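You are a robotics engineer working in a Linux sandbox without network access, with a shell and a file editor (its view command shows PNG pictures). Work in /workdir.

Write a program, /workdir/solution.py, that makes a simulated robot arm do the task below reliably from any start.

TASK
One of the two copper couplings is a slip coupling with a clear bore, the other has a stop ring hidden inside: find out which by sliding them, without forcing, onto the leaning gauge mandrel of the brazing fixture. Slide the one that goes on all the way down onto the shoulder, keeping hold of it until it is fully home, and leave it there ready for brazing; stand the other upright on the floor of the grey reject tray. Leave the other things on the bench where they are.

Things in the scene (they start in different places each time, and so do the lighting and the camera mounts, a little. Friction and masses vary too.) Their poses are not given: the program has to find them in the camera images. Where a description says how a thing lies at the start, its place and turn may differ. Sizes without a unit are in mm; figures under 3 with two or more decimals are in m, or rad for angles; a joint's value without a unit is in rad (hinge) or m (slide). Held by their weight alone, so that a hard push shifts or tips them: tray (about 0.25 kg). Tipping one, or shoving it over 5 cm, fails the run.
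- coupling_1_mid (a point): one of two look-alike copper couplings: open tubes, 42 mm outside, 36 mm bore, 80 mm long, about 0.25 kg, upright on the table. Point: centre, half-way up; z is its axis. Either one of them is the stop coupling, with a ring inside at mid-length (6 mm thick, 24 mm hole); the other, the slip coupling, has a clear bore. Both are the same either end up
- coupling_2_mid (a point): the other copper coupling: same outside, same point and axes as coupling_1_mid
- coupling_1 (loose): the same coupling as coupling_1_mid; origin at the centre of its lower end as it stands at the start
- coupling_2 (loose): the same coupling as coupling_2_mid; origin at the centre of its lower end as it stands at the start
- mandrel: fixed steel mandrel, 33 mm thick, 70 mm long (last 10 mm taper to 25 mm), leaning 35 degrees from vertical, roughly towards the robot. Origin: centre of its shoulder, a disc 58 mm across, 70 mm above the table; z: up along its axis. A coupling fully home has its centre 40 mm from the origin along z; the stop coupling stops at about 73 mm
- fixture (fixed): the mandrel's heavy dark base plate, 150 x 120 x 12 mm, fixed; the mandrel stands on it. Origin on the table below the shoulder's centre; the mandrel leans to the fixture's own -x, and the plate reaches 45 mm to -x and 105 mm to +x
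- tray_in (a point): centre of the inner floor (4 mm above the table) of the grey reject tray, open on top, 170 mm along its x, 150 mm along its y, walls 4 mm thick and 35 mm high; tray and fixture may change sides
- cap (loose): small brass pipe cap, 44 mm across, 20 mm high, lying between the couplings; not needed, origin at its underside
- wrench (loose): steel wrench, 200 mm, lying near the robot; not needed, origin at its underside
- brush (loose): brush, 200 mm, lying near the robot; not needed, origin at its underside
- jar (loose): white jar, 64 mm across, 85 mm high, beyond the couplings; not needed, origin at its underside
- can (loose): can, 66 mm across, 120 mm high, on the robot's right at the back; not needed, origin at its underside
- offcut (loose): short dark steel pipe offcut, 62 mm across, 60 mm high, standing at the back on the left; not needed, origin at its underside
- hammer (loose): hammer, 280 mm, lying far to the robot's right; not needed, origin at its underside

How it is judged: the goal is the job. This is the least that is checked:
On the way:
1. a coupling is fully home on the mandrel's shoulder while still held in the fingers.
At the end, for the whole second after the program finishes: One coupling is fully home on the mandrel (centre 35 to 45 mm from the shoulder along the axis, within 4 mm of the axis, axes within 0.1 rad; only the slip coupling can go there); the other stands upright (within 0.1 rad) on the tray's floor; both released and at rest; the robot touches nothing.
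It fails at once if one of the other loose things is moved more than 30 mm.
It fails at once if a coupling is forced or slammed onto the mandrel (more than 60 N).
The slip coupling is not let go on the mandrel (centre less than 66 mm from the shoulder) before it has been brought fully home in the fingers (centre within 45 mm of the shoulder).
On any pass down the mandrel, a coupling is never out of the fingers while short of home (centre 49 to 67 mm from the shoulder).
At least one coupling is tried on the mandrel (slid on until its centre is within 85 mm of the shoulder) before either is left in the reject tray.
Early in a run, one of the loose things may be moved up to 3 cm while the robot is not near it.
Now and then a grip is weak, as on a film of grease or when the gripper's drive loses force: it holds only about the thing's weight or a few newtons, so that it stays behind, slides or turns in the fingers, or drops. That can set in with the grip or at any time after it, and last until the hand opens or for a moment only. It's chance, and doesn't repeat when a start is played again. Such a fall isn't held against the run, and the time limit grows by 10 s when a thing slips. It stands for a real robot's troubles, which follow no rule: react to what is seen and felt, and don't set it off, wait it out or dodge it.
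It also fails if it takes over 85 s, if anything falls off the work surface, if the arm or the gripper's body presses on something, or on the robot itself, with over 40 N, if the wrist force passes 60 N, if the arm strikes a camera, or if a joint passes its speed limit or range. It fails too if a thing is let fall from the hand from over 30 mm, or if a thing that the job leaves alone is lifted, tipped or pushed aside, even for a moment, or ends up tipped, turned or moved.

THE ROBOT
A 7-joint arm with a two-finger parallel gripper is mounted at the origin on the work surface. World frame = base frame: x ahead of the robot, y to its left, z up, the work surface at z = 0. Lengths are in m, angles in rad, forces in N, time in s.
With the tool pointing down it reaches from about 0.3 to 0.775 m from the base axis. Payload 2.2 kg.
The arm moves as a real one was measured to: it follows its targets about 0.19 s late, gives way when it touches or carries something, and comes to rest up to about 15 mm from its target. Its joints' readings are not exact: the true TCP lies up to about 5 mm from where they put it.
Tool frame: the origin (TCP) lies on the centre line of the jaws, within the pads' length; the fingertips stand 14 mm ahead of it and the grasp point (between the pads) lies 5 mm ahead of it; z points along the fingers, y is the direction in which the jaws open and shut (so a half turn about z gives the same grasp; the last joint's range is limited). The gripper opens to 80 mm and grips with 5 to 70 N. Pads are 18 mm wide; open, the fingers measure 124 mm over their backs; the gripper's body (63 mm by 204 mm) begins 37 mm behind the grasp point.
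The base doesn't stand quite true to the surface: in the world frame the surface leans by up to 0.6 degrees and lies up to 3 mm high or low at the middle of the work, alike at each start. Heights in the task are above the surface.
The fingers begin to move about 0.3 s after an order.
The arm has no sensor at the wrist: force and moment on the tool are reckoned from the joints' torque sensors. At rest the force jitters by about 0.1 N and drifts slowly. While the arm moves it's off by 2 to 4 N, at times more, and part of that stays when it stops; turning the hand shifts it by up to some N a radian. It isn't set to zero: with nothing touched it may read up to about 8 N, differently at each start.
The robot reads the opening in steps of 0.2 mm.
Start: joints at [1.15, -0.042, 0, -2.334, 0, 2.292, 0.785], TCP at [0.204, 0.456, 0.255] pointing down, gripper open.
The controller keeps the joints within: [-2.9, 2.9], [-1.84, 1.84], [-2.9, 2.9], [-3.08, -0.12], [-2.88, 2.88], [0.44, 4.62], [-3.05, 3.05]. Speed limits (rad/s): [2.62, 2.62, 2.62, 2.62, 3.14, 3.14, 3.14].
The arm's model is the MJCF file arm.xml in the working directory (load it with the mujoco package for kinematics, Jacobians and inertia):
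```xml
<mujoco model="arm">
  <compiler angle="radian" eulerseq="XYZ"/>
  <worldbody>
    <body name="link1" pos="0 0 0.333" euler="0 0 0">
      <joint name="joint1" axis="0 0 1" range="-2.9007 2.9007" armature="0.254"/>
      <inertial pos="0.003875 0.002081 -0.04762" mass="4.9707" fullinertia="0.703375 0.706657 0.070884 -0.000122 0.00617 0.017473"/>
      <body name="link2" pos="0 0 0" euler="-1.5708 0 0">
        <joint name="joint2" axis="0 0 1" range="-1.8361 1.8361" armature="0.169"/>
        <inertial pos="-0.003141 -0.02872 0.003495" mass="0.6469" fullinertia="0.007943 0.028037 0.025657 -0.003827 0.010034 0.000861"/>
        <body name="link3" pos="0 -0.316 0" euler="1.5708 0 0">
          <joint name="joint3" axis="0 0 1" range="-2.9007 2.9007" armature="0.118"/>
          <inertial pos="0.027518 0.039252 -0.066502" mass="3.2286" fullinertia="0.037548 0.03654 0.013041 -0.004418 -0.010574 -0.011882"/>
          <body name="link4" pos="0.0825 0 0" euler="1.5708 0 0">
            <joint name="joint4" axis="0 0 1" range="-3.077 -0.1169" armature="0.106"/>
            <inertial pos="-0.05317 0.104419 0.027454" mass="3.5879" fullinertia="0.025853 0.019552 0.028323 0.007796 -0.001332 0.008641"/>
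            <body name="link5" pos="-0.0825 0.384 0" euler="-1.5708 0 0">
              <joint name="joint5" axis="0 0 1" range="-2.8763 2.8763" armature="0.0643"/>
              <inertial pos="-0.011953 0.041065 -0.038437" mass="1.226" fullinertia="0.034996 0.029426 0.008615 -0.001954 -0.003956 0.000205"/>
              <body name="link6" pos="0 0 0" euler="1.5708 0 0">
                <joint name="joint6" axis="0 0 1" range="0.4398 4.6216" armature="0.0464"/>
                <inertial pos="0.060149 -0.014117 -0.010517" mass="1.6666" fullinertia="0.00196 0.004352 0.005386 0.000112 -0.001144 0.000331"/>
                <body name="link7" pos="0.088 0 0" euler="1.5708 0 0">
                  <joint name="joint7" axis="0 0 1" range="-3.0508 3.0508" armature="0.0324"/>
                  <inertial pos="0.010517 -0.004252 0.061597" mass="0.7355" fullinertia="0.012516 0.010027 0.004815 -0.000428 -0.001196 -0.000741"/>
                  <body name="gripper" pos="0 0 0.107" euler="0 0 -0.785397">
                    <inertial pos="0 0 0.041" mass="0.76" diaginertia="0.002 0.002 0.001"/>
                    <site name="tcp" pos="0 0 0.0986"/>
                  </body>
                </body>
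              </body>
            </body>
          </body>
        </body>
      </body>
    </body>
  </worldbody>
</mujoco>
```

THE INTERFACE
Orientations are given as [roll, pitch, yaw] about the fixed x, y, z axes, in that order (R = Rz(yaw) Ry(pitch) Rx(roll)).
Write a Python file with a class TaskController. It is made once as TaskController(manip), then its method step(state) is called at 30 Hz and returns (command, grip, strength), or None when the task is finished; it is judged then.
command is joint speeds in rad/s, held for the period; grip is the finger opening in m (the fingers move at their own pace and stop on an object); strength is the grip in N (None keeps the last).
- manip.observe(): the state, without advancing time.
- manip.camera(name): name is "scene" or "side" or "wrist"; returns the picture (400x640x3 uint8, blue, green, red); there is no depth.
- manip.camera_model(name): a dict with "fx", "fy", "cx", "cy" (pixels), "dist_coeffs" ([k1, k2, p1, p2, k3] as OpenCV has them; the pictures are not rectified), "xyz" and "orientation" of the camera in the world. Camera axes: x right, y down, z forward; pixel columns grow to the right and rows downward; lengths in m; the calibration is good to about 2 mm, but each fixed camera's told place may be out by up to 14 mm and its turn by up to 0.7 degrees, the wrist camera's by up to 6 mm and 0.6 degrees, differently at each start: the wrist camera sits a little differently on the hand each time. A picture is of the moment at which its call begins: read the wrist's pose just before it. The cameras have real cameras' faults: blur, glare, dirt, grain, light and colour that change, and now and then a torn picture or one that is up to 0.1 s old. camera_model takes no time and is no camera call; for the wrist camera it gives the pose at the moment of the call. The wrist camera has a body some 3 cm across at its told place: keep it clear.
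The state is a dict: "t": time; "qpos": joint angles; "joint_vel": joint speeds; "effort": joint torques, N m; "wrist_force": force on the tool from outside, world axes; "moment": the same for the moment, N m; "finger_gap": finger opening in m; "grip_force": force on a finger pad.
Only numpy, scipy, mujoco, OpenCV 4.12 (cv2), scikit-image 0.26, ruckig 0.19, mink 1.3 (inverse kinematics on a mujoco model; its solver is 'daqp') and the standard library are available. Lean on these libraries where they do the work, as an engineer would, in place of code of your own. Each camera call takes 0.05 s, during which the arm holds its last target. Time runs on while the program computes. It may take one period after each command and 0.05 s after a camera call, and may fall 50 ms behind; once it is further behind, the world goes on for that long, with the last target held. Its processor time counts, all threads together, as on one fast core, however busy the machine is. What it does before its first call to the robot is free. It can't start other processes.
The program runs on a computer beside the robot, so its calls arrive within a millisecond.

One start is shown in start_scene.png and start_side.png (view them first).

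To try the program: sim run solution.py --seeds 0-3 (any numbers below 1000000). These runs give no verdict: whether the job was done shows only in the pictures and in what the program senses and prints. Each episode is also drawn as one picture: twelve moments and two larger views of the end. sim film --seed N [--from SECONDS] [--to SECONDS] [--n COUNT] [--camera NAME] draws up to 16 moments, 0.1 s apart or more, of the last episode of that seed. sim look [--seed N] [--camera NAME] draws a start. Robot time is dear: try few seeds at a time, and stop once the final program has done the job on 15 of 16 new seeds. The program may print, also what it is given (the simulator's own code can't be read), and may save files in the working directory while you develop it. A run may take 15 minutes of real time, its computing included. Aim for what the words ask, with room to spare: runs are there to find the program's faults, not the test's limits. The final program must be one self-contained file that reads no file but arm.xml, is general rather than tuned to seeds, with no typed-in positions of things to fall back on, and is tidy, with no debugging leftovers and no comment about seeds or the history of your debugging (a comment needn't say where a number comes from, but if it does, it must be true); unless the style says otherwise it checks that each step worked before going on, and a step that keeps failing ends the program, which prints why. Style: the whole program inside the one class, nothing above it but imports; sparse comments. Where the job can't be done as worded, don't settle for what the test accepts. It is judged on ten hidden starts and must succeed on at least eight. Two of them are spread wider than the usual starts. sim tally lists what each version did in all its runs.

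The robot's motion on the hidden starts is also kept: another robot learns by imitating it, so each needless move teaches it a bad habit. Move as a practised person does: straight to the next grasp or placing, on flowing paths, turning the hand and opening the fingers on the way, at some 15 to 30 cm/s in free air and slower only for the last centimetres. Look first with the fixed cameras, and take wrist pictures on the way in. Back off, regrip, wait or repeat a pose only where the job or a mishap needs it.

View /workdir/start_scene.png

View /workdir/start_side.png

```bash
cd /workdir; ls -la; sim --help; sim run --help; sim look --help; sim film --help; nproc; python -V
```

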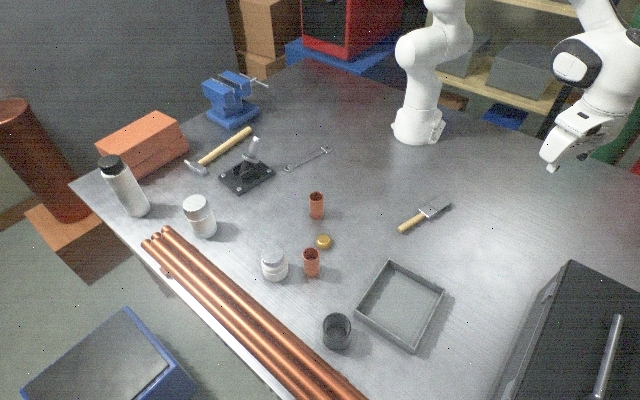

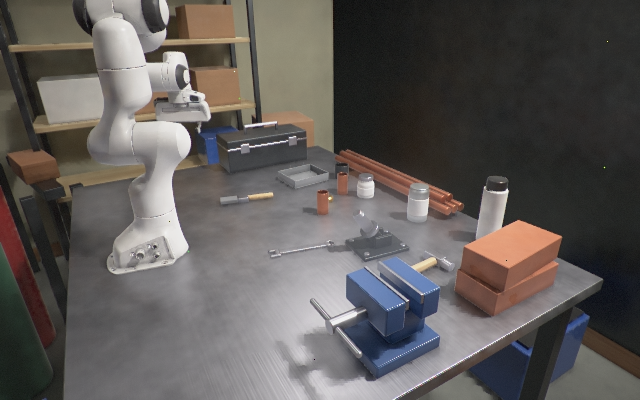

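```text
total 864
drwxr-xr-x  3 agent agent   4096 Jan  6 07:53 .
drwxr-xr-x 23 root  root    4096 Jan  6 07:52 ..
-rw-r--r--  1 agent agent   2539 Jan  1  1970 arm.xml
drwxr-xr-x  2 agent agent   4096 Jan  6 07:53 pics
-rw-r--r--  1 agent agent 518017 Jan  1  1970 start_scene.png
-rw-r--r--  1 agent agent 347668 Jan  1  1970 start_side.png
usage: sim [-h] {run,look,film,tally} ...

positional arguments:
  {run,look,film,tally}

options:
  -h, --help            show this help message and exit
usage: sim run [-h] [--seeds SEEDS] [--film] program

positional arguments:
  program

options:
  -h, --help     show this help message and exit
  --seeds SEEDS
  --film
usage: sim look [-h] [--seed SEED] [--camera CAMERA]

options:
  -h, --help       show this help message and exit
  --seed SEED
  --camera CAMERA
usage: sim film [-h] [--seed SEED] [--from START] [--to STOP] [--n N]
                [--camera CAMERA]

options:
  -h, --help       show this help message and exit
  --seed SEED
  --from START
  --to STOP
  --n N
  --camera CAMERA
4
Python 3.13.15
```

```bash
cd /workdir; for s in 1 2; do sim look --seed $s; done; sim look --seed 1 --camera wrist; ls pics; sim tally
```

```text
picture: /workdir/pics/look_1.png
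picture: /workdir/pics/look_2.png
picture: /workdir/pics/look_3.png
look_1.png
look_2.png
look_3.png
no runs yet
```

View /workdir/pics/look_1.png

View /workdir/pics/look_2.png

View /workdir/pics/look_3.png

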